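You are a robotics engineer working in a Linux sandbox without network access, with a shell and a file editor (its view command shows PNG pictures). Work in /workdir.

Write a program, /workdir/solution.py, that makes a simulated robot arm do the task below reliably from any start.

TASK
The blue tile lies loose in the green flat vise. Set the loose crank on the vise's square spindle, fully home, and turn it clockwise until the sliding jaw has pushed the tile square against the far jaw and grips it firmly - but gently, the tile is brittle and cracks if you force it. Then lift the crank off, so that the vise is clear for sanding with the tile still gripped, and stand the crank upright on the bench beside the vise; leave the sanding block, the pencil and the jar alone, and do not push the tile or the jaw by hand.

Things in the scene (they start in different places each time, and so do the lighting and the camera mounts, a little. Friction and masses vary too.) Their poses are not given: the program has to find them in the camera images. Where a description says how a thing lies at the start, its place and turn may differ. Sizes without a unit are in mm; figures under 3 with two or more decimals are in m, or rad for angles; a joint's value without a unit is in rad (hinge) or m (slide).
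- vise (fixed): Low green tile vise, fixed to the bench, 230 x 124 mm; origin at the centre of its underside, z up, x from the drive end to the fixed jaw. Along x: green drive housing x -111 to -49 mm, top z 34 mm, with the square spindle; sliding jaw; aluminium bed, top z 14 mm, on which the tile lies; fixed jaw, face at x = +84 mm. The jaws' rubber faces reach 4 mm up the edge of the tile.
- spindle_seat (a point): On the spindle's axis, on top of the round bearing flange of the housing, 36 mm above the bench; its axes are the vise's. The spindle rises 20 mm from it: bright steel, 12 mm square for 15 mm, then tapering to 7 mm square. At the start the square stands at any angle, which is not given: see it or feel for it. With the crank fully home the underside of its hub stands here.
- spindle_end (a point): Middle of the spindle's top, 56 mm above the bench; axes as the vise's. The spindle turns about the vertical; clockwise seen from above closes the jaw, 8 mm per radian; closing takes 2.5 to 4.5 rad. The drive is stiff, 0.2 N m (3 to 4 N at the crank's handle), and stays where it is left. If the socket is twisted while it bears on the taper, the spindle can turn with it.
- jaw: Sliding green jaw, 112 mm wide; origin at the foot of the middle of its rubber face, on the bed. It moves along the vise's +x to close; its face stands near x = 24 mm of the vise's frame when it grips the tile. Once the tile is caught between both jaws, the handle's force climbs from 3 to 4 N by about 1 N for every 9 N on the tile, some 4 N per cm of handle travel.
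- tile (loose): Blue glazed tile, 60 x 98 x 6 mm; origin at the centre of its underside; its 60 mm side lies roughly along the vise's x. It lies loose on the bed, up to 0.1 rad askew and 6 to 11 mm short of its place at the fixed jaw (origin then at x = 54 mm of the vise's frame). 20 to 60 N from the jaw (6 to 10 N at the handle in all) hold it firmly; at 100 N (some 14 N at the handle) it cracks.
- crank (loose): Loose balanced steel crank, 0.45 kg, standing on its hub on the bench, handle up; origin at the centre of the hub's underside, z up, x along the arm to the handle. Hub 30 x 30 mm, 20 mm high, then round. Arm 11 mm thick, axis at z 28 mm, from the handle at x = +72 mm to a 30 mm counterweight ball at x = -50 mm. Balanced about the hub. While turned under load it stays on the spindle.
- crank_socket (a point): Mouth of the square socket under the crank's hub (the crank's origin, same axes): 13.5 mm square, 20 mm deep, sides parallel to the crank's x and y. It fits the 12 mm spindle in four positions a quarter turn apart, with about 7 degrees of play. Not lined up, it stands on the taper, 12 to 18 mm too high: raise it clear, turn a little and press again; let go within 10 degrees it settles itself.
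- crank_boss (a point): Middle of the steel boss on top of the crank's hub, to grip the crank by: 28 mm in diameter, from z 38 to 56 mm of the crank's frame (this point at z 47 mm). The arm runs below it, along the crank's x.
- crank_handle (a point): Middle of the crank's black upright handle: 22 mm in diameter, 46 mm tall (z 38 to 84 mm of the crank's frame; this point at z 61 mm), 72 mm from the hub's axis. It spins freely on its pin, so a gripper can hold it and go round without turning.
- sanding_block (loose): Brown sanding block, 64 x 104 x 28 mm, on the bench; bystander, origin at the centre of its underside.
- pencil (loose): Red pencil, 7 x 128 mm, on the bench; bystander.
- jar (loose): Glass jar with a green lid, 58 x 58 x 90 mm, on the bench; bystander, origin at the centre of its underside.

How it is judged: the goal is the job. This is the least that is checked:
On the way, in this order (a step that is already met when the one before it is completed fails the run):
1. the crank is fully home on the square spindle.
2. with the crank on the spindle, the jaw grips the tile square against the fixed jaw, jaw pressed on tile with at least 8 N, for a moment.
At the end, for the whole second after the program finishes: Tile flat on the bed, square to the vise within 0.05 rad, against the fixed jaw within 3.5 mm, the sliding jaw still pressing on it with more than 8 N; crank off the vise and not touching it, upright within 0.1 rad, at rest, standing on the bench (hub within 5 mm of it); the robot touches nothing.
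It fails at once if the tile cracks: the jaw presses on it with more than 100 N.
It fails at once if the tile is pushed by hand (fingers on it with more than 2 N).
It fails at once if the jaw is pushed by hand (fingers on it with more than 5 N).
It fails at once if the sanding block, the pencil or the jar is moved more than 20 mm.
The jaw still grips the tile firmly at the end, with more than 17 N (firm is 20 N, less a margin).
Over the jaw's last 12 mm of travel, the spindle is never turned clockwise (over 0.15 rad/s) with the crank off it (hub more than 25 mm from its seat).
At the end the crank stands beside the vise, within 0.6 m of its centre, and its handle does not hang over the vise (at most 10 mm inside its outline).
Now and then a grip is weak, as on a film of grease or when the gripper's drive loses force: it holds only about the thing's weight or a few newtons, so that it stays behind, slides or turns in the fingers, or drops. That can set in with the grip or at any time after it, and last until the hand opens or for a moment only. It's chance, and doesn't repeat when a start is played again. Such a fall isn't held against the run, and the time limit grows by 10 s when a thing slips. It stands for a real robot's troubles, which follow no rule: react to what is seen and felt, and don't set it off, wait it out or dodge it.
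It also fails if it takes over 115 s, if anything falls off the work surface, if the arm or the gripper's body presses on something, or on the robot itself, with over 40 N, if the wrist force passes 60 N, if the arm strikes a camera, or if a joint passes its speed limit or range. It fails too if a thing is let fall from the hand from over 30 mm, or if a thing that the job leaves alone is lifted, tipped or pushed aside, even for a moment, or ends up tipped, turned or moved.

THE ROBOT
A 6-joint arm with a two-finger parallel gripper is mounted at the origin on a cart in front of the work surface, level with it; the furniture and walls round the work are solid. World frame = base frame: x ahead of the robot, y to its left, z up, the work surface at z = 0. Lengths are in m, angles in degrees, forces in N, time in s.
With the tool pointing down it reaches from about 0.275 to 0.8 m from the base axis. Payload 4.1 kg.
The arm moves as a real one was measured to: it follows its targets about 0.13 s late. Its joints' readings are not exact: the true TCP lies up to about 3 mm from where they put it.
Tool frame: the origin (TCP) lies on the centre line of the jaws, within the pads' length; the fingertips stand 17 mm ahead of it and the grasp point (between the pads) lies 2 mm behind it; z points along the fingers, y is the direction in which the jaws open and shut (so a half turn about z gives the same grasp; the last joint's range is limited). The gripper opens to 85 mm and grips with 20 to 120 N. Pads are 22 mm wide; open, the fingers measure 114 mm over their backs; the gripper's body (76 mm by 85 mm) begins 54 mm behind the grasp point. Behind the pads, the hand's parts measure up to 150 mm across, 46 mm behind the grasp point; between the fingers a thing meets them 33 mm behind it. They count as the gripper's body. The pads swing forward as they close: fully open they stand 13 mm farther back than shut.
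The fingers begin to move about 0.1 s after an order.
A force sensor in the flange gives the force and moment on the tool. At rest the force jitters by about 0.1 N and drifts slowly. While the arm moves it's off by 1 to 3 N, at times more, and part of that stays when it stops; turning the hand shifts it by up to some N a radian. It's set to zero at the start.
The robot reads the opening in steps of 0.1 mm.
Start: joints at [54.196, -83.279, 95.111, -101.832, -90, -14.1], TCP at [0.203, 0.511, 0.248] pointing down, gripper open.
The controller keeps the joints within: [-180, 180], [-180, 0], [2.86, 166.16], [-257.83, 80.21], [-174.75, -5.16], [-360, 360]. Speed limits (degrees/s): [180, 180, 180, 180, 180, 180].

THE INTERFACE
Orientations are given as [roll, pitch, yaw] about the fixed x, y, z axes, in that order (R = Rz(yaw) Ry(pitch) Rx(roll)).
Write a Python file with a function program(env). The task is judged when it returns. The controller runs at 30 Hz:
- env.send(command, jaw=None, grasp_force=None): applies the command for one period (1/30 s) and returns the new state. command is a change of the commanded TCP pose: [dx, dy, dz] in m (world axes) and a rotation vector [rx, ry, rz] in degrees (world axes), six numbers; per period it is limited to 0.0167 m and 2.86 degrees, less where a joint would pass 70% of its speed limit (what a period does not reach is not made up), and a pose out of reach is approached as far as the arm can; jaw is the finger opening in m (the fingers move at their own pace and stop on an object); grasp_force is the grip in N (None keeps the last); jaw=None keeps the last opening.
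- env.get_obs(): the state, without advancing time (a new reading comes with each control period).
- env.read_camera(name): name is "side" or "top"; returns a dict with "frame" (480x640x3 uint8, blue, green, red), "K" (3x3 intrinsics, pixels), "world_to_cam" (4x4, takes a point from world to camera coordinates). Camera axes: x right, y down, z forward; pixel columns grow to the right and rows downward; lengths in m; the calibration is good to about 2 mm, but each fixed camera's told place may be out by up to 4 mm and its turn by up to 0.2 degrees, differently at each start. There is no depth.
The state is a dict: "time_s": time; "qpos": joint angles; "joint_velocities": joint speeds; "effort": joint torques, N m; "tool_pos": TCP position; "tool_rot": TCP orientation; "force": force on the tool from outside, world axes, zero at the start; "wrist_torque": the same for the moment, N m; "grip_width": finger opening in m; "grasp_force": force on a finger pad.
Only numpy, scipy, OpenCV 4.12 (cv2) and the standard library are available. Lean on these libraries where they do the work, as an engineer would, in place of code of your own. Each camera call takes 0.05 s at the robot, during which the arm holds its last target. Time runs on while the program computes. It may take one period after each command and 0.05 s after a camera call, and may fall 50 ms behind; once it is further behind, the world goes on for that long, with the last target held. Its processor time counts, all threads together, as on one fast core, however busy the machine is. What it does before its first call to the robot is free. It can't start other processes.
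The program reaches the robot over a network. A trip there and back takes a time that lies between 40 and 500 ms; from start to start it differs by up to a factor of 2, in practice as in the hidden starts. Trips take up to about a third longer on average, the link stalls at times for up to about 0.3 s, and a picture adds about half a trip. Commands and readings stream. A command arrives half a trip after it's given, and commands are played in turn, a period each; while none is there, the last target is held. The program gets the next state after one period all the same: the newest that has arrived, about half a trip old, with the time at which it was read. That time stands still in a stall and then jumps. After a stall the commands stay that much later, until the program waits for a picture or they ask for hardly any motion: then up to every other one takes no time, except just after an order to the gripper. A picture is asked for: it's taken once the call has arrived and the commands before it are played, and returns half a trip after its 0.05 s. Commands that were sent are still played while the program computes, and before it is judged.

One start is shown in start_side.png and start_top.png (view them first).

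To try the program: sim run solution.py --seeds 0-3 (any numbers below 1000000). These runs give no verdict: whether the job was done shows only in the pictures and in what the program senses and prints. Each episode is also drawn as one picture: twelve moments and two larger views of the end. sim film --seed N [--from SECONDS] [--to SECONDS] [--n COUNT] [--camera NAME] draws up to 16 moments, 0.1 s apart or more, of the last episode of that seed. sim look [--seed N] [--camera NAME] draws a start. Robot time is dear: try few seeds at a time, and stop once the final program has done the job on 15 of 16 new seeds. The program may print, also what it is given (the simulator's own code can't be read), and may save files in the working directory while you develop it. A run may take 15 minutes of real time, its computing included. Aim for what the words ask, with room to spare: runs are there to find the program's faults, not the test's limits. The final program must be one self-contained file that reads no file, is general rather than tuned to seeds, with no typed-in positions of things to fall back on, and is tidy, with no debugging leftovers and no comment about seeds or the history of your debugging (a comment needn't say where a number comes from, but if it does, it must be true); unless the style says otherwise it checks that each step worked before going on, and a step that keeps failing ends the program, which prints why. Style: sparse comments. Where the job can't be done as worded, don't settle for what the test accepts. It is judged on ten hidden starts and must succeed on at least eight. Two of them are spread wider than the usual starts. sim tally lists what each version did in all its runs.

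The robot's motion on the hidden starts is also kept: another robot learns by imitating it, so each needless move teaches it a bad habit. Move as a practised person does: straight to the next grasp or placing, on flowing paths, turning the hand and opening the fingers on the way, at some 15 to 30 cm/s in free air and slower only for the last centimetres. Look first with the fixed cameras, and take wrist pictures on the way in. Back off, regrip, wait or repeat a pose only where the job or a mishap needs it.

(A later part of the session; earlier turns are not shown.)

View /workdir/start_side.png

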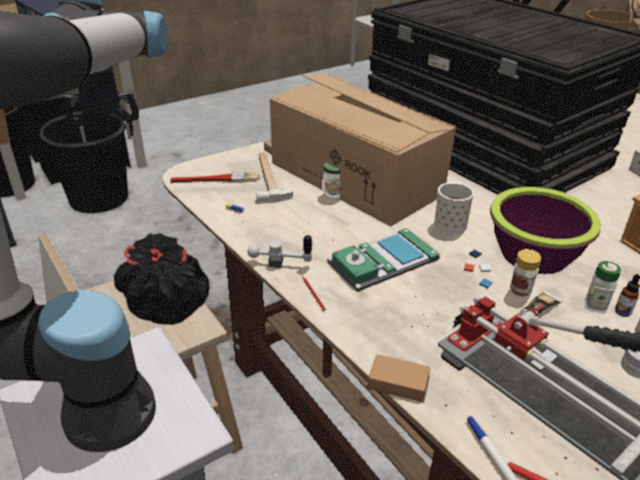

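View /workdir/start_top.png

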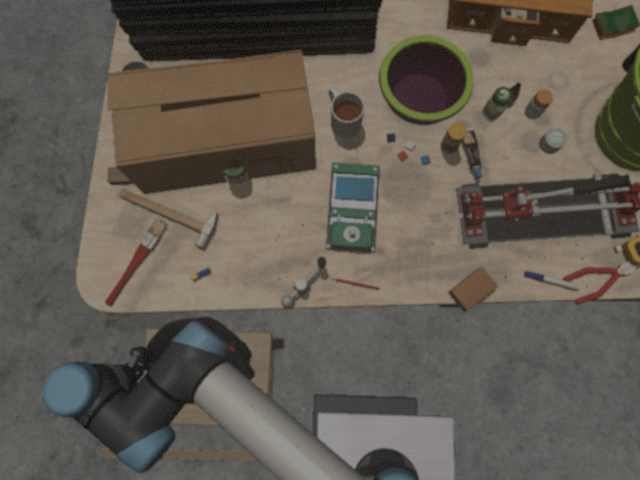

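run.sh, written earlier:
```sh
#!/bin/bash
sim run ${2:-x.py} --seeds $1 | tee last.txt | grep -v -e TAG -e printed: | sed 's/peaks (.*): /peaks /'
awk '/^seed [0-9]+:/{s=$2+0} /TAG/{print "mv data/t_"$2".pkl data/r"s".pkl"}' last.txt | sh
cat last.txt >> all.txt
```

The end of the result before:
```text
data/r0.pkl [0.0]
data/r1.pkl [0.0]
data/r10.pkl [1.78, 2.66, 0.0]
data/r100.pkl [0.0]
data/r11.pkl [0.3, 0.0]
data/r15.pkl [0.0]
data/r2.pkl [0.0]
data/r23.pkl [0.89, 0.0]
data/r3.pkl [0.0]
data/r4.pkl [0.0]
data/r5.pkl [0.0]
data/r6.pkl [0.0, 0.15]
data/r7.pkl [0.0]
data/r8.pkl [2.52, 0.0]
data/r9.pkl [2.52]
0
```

```bash
cd /workdir; md5sum solution.py; ./run.sh 200-207 solution.py
```

```text
5480bcd9a036ec6357bca6596960a805  solution.py
seed 200: ran (34.33 s, 1.17 s of it while the program computed)
  peaks {'wrist_N': 21.24, 'joint_speed': 0.41}
    Gripping the crank afresh at 12.1 s.
    Crank home (-0.1 mm) after 38 degrees of twisting.
    Tile gripped with about 39 N after 241 degrees (229 expected, plus play).
    Done: the tile is clamped and the crank stands beside the vise.
seed 201: ran (27.87 s, 1.07 s of it while the program computed)
  peaks {'wrist_N': 15.22, 'joint_speed': 0.55}
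    Crank home (-0.0 mm) after 66 degrees of twisting.
    Gripping the crank afresh at 17.9 s.
    Tile gripped with about 38 N after 21 degrees (9 expected, plus play).
    Done: the tile is clamped and the crank stands beside the vise.
seed 202: ran (20.38 s, 0.78 s of it while the program computed)
  peaks {'wrist_N': 14.94, 'joint_speed': 0.42}
    Crank home (+0.0 mm) after 34 degrees of twisting.
    Tile gripped with about 38 N after 226 degrees (215 expected, plus play).
    Done: the tile is clamped and the crank stands beside the vise.
seed 203: ran (28.15 s, 0.88 s of it while the program computed)
  peaks {'wrist_N': 16.39, 'joint_speed': 0.53}
    The grip slipped at about 4.1 s.
    Gripping the crank afresh at 5.7 s.
    Crank home (+0.3 mm) after 10 degrees of twisting.
    Tile gripped with about 38 N after 204 degrees (172 expected, plus play).
    Done: the tile is clamped and the crank stands beside the vise.
seed 204: ran (21.27 s, 0.68 s of it while the program computed)
  peaks {'wrist_N': 19.12, 'joint_speed': 0.41}
    Crank home (-0.3 mm) after 43 degrees of twisting.
    Tile gripped with about 39 N after 159 degrees (147 expected, plus play).
    Done: the tile is clamped and the crank stands beside the vise.
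seed 205: ran (20.02 s, 0.59 s of it while the program computed)
  peaks {'wrist_N': 15.69, 'joint_speed': 0.5}
    Crank home (+0.3 mm) after 7 degrees of twisting.
    Tile gripped with about 39 N after 208 degrees (202 expected, plus play).
    Done: the tile is clamped and the crank stands beside the vise.
seed 206: ran (21.06 s, 0.65 s of it while the program computed)
  peaks {'wrist_N': 22.58, 'joint_speed': 0.53}
    The grip slipped at about 3.9 s.
    Crank home (+1.8 mm) after 20 degrees of twisting.
    Tile gripped with about 39 N after 226 degrees (208 expected, plus play).
    Done: the tile is clamped and the crank stands beside the vise.
seed 207: ran (21.29 s, 0.7 s of it while the program computed)
  peaks {'wrist_N': 14.54, 'joint_speed': 0.43}
    Crank home (-0.3 mm) after 0 degrees of twisting.
    Tile gripped with about 38 N after 195 degrees (177 expected, plus play).
    Done: the tile is clamped and the crank stands beside the vise.
seed 200 drawn, picture: /workdir/pics/film_87_200.png
seed 201 drawn, picture: /workdir/pics/film_87_201.png
seed 202 drawn, picture: /workdir/pics/film_87_202.png
seed 203 drawn, picture: /workdir/pics/film_87_203.png
seed 204 drawn, picture: /workdir/pics/film_87_204.png
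seed 205 drawn, picture: /workdir/pics/film_87_205.png
seed 206 drawn, picture: /workdir/pics/film_87_206.png
seed 207 drawn, picture: /workdir/pics/film_87_207.png
8 run
```

```bash
cd /workdir; mkdir -p keep; cp pics/film_87_* keep/; ./run.sh 200-201; python3 plot.py data/r200.pkl 5.5 22 o1.png
```

View /workdir/o1.png

```text
seed 200: ran (24.24 s, 0.61 s of it while the program computed)
  peaks {'wrist_N': 14.09, 'joint_speed': 0.42}
    bench [478.05 359.98   0.  ] 74.78 0.84 0.81 1.01 -0.33
    hover 6.39 [-1.13 -0.28 33.62] 0.47 0.81 tip -1.0 46.75 yaw 139.67 skew 0.0 106.93
    home 12.4 36.05 way 1.0 seat err [ 0.71 -0.06  0.  ]
    Crank home (+0.0 mm) after 38 degrees of twisting.
    tight 17.71 angle 240.54 predicted 229.18 rise 0.31 running 0.25
    Tile gripped with about 39 N after 241 degrees (229 expected, plus play).
    down 21.03 0.18 [0.6  0.22 0.  ] 0.0
    left 22.66 0.0 [ 1.16 -0.03  0.  ] -1.86 0.81
    {'pick up': 1, 'bring over': 1, 'put on': 1, 'tighten': 1, 'stand aside': 1, 'let go and look': 1}
    Done: the tile is clamped and the crank stands beside the vise.
seed 201: ran (23.64 s, 0.62 s of it while the program computed)
  peaks {'wrist_N': 14.9, 'joint_speed': 0.55}
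    bench [419.16 368.94   0.  ] 150.38 0.76 0.84 1.98 1.49
    hover 5.92 [ 2.08  4.09 33.68] 0.39 0.85 tip -3.0 45.75 yaw 141.98 skew 0.0 102.88
    home 13.14 35.96 way 1.0 seat err [0.6  0.03 0.  ]
    Crank home (-0.0 mm) after 67 degrees of twisting.
    tight 17.38 angle 167.88 predicted 155.77 rise 0.31 running 0.22
    Tile gripped with about 38 N after 168 degrees (156 expected, plus play).
    down 20.61 0.12 [0.53 0.25 0.  ] 0.0
    left 22.13 0.0 [1.49 0.12 0.  ] 0.16 0.82
    {'pick up': 1, 'bring over': 1, 'put on': 1, 'tighten': 1, 'stand aside': 1, 'let go and look': 1}
    Done: the tile is clamped and the crank stands beside the vise.
seed 200 drawn, picture: /workdir/pics/film_89_200.png
seed 201 drawn, picture: /workdir/pics/film_89_201.png
2 run
```

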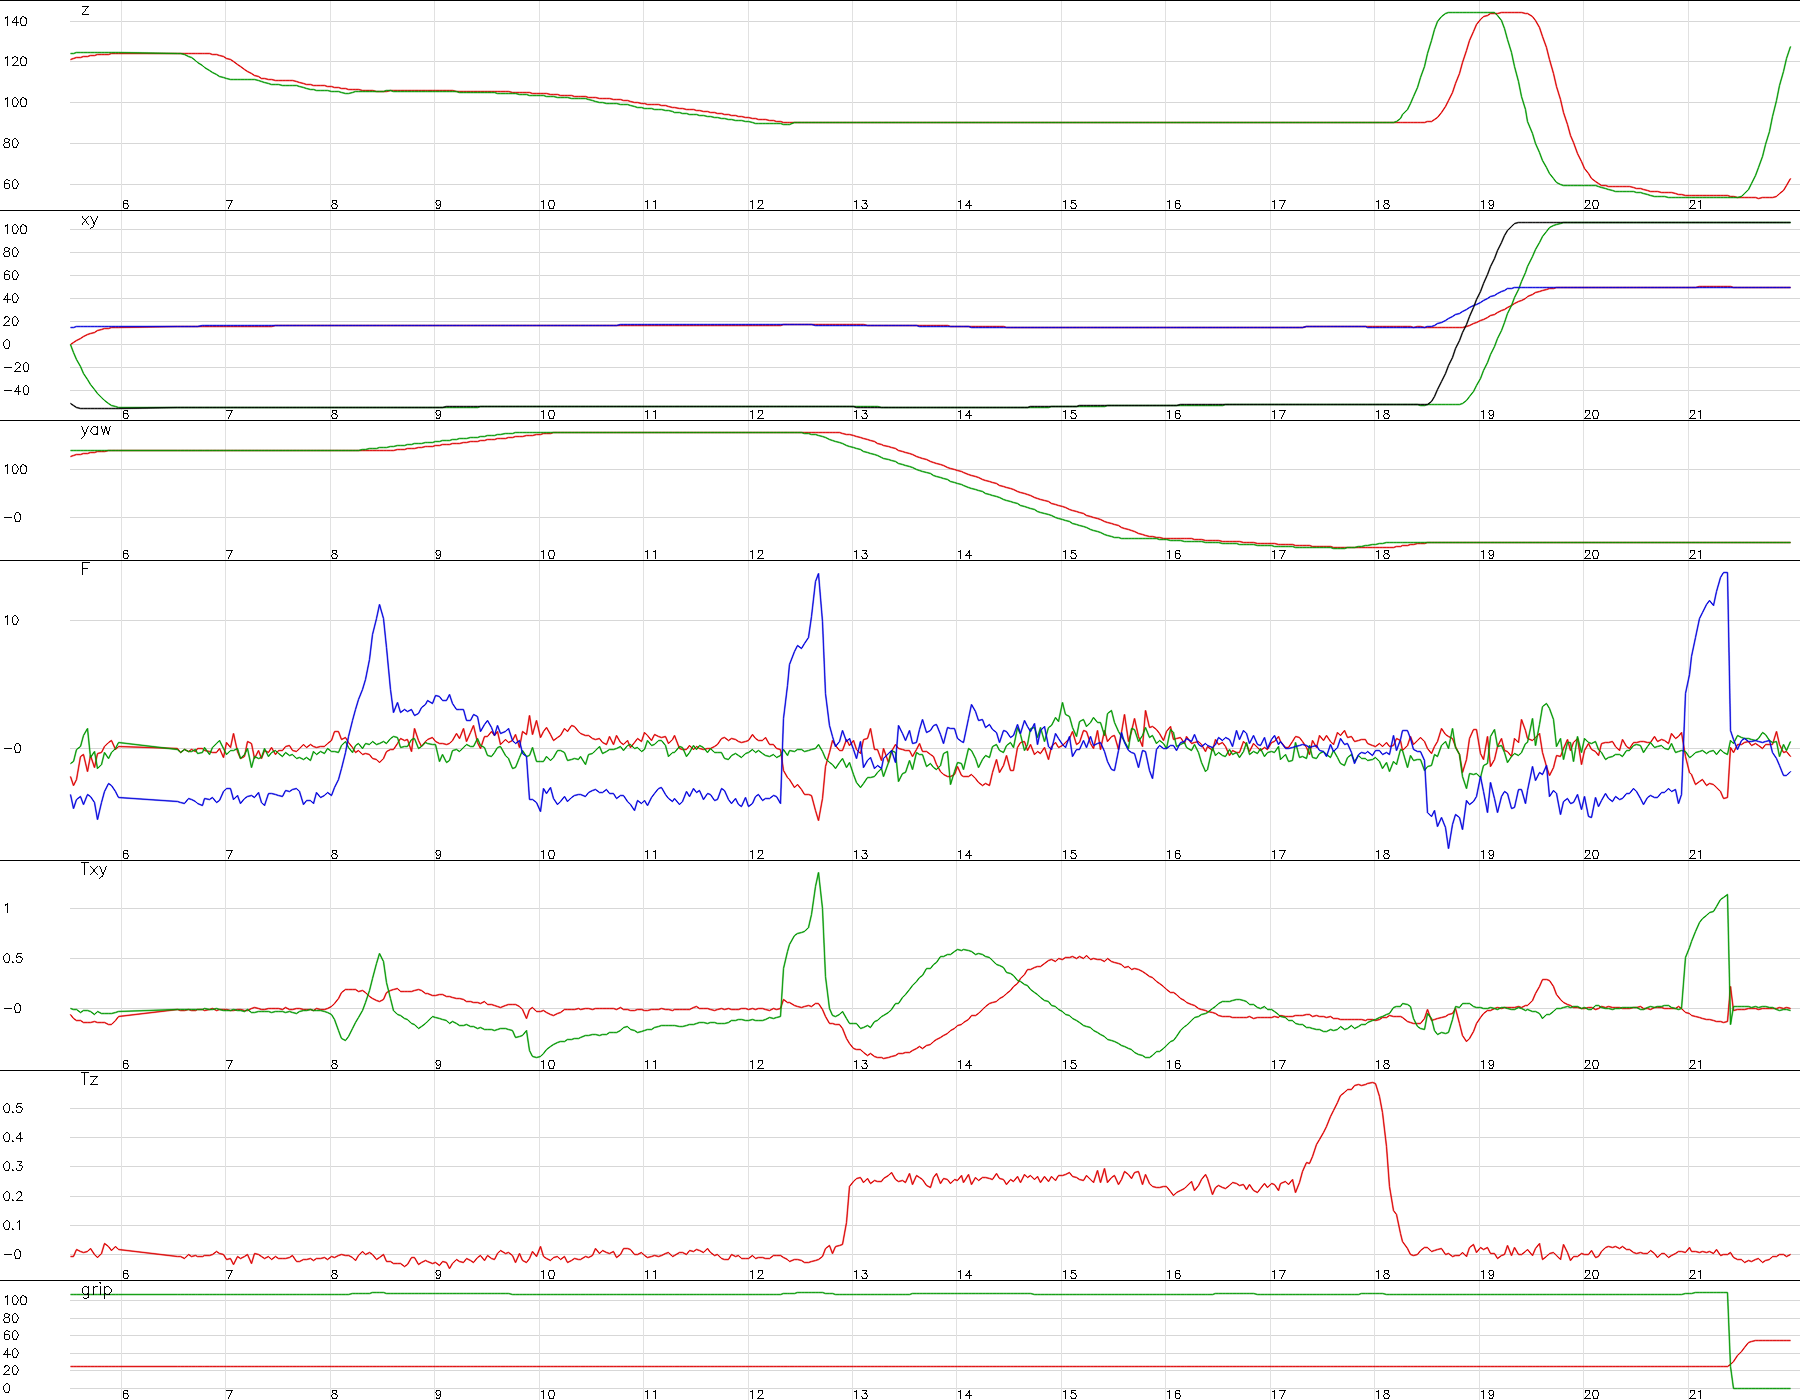

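```bash
cd /workdir; md5sum solution.py; ./run.sh 208-215 solution.py; cp pics/film_*_20[89].png pics/film_*_21[0-5].png keep/; python3 - <<'E'
import cv2,glob,numpy as np
r=[]
for i in range(200,216):
    im=cv2.imread(glob.glob(f'keep/film_*_{i}.png')[0]);c=cv2.resize(im[815:1045,770:1070],None,fx=1.6,fy=1.6,interpolation=cv2.INTER_CUBIC);cv2.putText(c,str(i),(5,355),0,.7,(0,255,255),2);r.append(c)
cv2.imwrite('ends.png',np.vstack([np.hstack(r[k:k+4]) for k in range(0,16,4)]))
E
sim tally | tail -8
```

View /workdir/ends.png

```text
5480bcd9a036ec6357bca6596960a805  solution.py
seed 208: ran (21.7 s, 0.57 s of it while the program computed)
  peaks {'wrist_N': 14.9, 'joint_speed': 0.42}
    Crank home (+0.0 mm) after 29 degrees of twisting.
    Tile gripped with about 38 N after 223 degrees (217 expected, plus play).
    Done: the tile is clamped and the crank stands beside the vise.
seed 209: ran (21.3 s, 0.57 s of it while the program computed)
  peaks {'wrist_N': 16.13, 'joint_speed': 0.42}
    Crank home (-0.3 mm) after 21 degrees of twisting.
    Tile gripped with about 38 N after 238 degrees (226 expected, plus play).
    Done: the tile is clamped and the crank stands beside the vise.
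seed 210: ran (20.39 s, 0.72 s of it while the program computed)
  peaks {'wrist_N': 18.25, 'joint_speed': 0.41}
    Crank home (+0.3 mm) after 9 degrees of twisting.
    Tile gripped with about 38 N after 189 degrees (163 expected, plus play).
    Done: the tile is clamped and the crank stands beside the vise.
seed 211: ran (21.68 s, 0.69 s of it while the program computed)
  peaks {'wrist_N': 15.09, 'joint_speed': 0.41}
    Crank home (+0.3 mm) after 46 degrees of twisting.
    Tile gripped with about 39 N after 237 degrees (229 expected, plus play).
    Done: the tile is clamped and the crank stands beside the vise.
seed 212: ran (24.66 s, 0.53 s of it while the program computed)
  peaks {'wrist_N': 13.86, 'joint_speed': 0.42}
    Crank home (-0.2 mm) after 63 degrees of twisting.
    Tile gripped with about 38 N after 225 degrees (213 expected, plus play).
    Done: the tile is clamped and the crank stands beside the vise.
seed 213: ran (20.98 s, 0.55 s of it while the program computed)
  peaks {'wrist_N': 15.08, 'joint_speed': 0.41}
    Crank home (+0.1 mm) after 24 degrees of twisting.
    Tile gripped with about 38 N after 223 degrees (213 expected, plus play).
    Done: the tile is clamped and the crank stands beside the vise.
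seed 214: ran (22.7 s, 0.52 s of it while the program computed)
  peaks {'wrist_N': 16.82, 'joint_speed': 0.42}
    Crank home (-0.2 mm) after 30 degrees of twisting.
    Tile gripped with about 38 N after 206 degrees (193 expected, plus play).
    Done: the tile is clamped and the crank stands beside the vise.
seed 215: ran (20.9 s, 0.76 s of it while the program computed)
  peaks {'wrist_N': 14.07, 'joint_speed': 0.49}
    Crank home (+0.2 mm) after 0 degrees of twisting.
    Tile gripped with about 38 N after 177 degrees (165 expected, plus play).
    Done: the tile is clamped and the crank stands beside the vise.
seed 208 drawn, picture: /workdir/pics/film_97_208.png
seed 209 drawn, picture: /workdir/pics/film_97_209.png
seed 210 drawn, picture: /workdir/pics/film_97_210.png
seed 211 drawn, picture: /workdir/pics/film_97_211.png
seed 212 drawn, picture: /workdir/pics/film_97_212.png
seed 213 drawn, picture: /workdir/pics/film_97_213.png
seed 214 drawn, picture: /workdir/pics/film_97_214.png
seed 215 drawn, picture: /workdir/pics/film_97_215.png
8 run
version 11, xi.py: 1 runs, on seeds 11; peak wrist force 33 N, highest fall 0 mm, largest shift of a thing to be left alone 0 mm
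version 12, x.py: 2 runs, on seeds 15,23; peak wrist force 17 N, highest fall 0 mm, largest shift of a thing to be left alone 0 mm
version 13, xi.py: 1 runs, on seeds 15; peak wrist force 17 N, highest fall 0 mm, largest shift of a thing to be left alone 0 mm
version 14, x.py: 1 runs, on seeds 23; peak wrist force 19 N, highest fall 3 mm, largest shift of a thing to be left alone 0 mm
version 15, xi.py: 1 runs, on seeds 15; peak wrist force 19 N, highest fall 0 mm, largest shift of a thing to be left alone 0 mm
version 16, x.py: 3 runs, on seeds 5,7,23; peak wrist force 27 N, highest fall 0 mm, largest shift of a thing to be left alone 0 mm
version 17, solution.py as it stands: 16 runs, on seeds 200-215; peak wrist force 23 N, highest fall 0 mm, largest shift of a thing to be left alone 0 mm
version 18, x.py: 2 runs, on seeds 200-201; peak wrist force 15 N, highest fall 0 mm, largest shift of a thing to be left alone 0 mm
```

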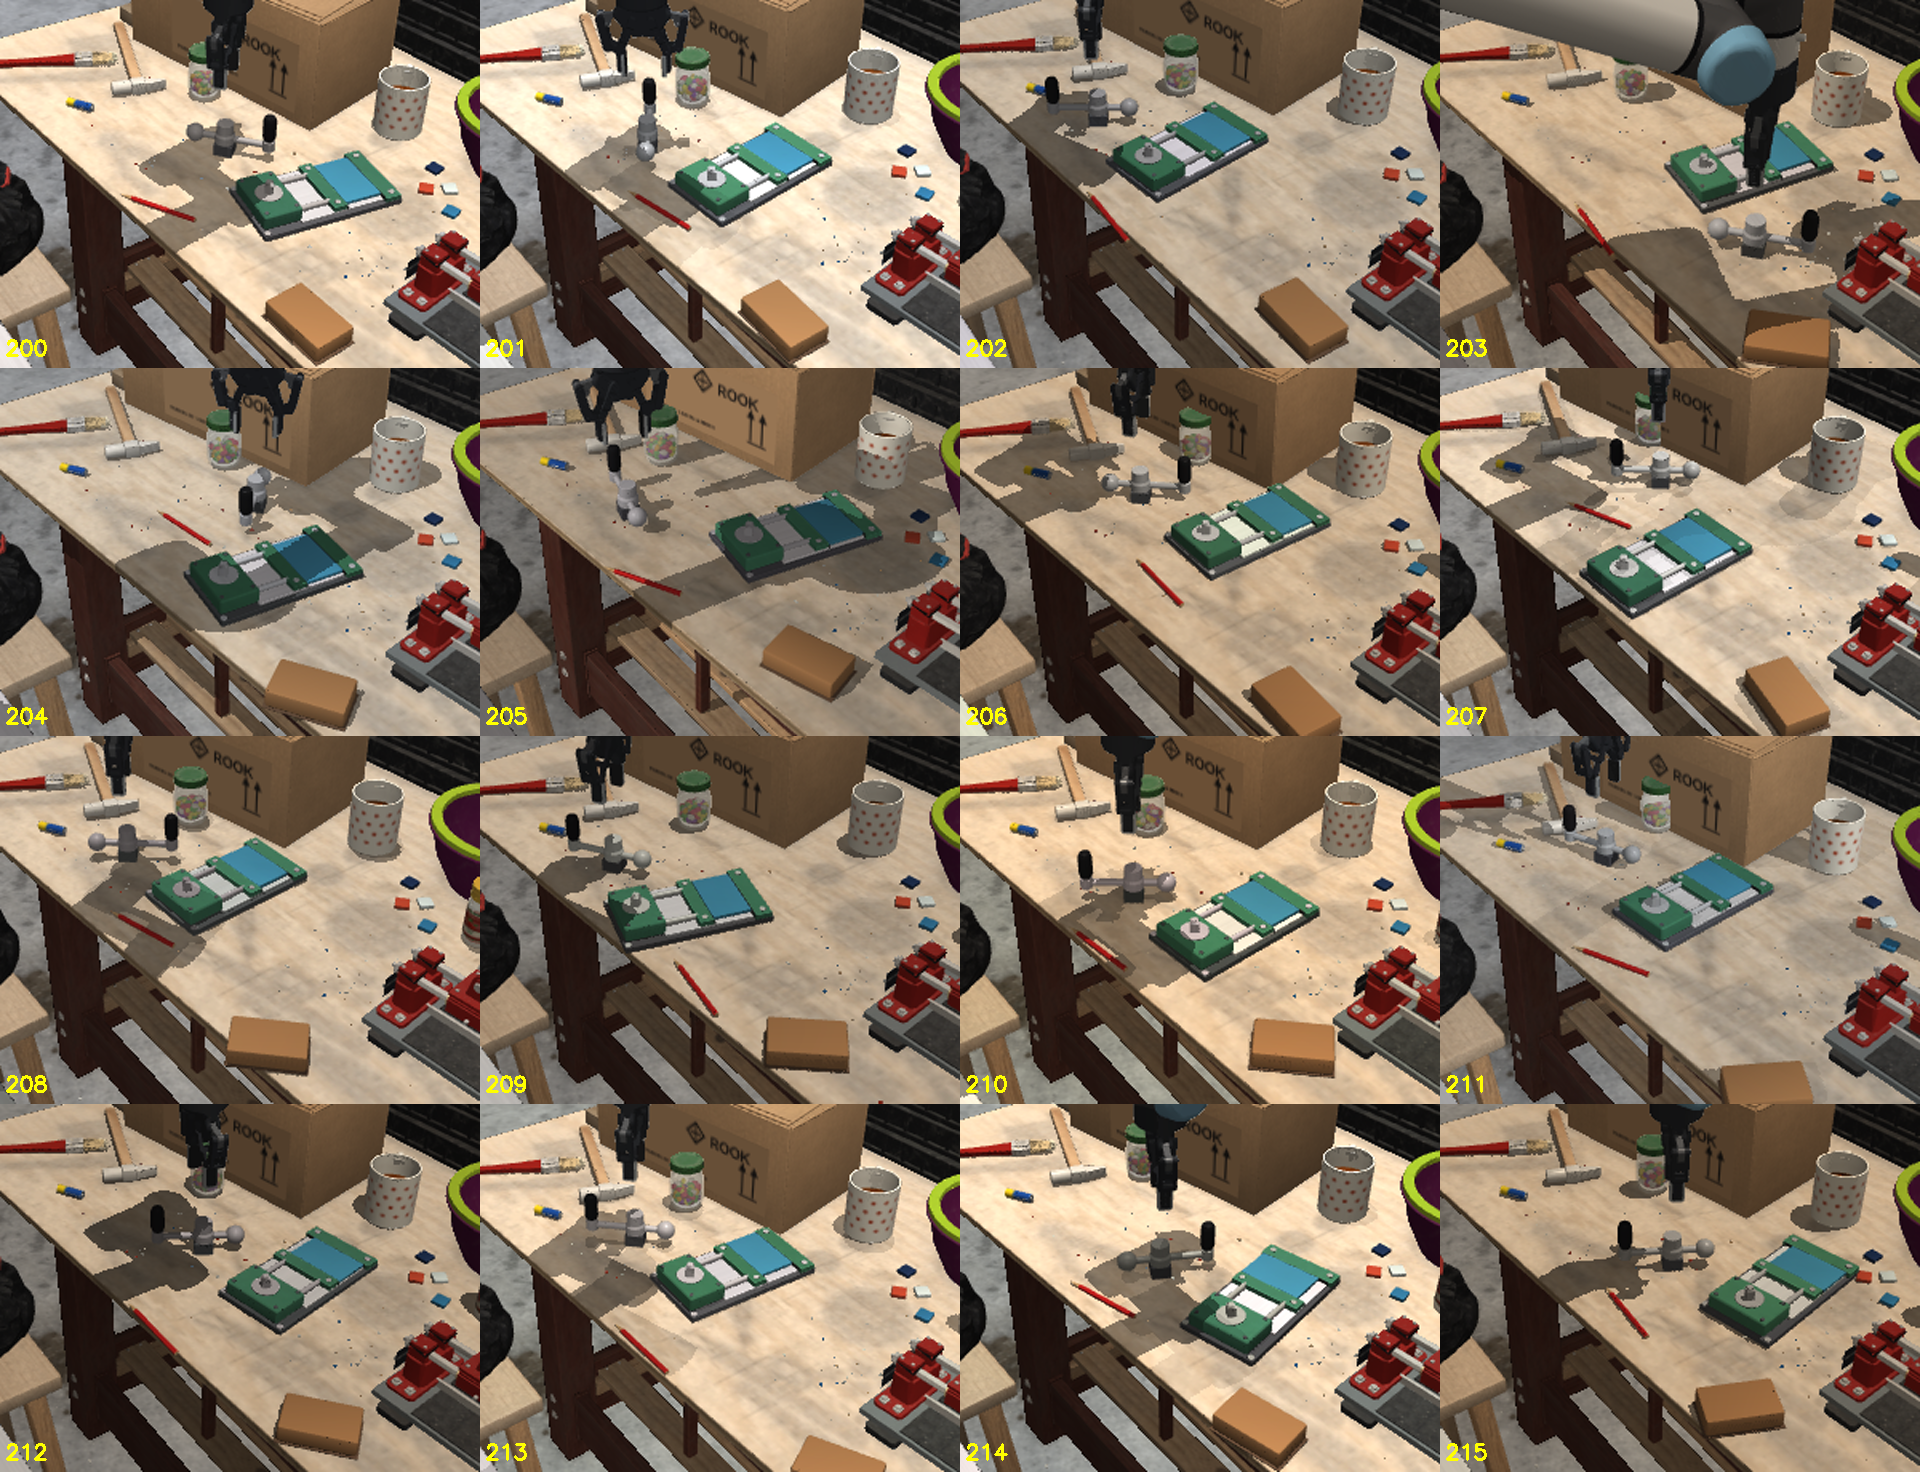

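```bash
cd /workdir; sim tally | cut -c1-190; grep -n -i -E 'seed|pickle|open\(|debug|#' solution.py
```

```text
versions 1-6: 54 runs
version 7, xi.py: 4 runs, on seeds 6-9; peak wrist force 22 N, highest fall 2 mm, largest shift of a thing to be left alone 0 mm
version 8, xi.py: 3 runs, on seeds 6-7,9; peak wrist force 18 N, highest fall 45 mm, largest shift of a thing to be left alone 0 mm
version 9, solution.py: 8 runs, on seeds 100-107; peak wrist force 43 N, highest fall 0 mm, largest shift of a thing to be left alone 0 mm
version 10, x.py: 1 runs, on seeds 100; peak wrist force 15 N, highest fall 0 mm, largest shift of a thing to be left alone 0 mm
version 11, xi.py: 1 runs, on seeds 11; peak wrist force 33 N, highest fall 0 mm, largest shift of a thing to be left alone 0 mm
version 12, x.py: 2 runs, on seeds 15,23; peak wrist force 17 N, highest fall 0 mm, largest shift of a thing to be left alone 0 mm
version 13, xi.py: 1 runs, on seeds 15; peak wrist force 17 N, highest fall 0 mm, largest shift of a thing to be left alone 0 mm
version 14, x.py: 1 runs, on seeds 23; peak wrist force 19 N, highest fall 3 mm, largest shift of a thing to be left alone 0 mm
version 15, xi.py: 1 runs, on seeds 15; peak wrist force 19 N, highest fall 0 mm, largest shift of a thing to be left alone 0 mm
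version 16, x.py: 3 runs, on seeds 5,7,23; peak wrist force 27 N, highest fall 0 mm, largest shift of a thing to be left alone 0 mm
version 17, solution.py as it stands: 16 runs, on seeds 200-215; peak wrist force 23 N, highest fall 0 mm, largest shift of a thing to be left alone 0 mm
version 18, x.py: 2 runs, on seeds 200-201; peak wrist force 15 N, highest fall 0 mm, largest shift of a thing to be left alone 0 mm
11:# Units: m, degrees, N, N m, s.
111:    # The far rim is left out, as the spindle may stand before it.
176:# Solids as (material, centre, half sizes, round axes), in mm.
404:        # Sideways force is taken from the tilting moments, which are far steadier than the force reading.
476:        # The seat in the arm's own coordinates; sight and touch refine it later.
607:            # The target leads the newest reading only by a little, which bounds the force however late that is.
641:            # The sensor's zero wanders as the wrist turns, so friction is measured just behind.
675:        # A crank that has slid hangs lower in the fingers.
```

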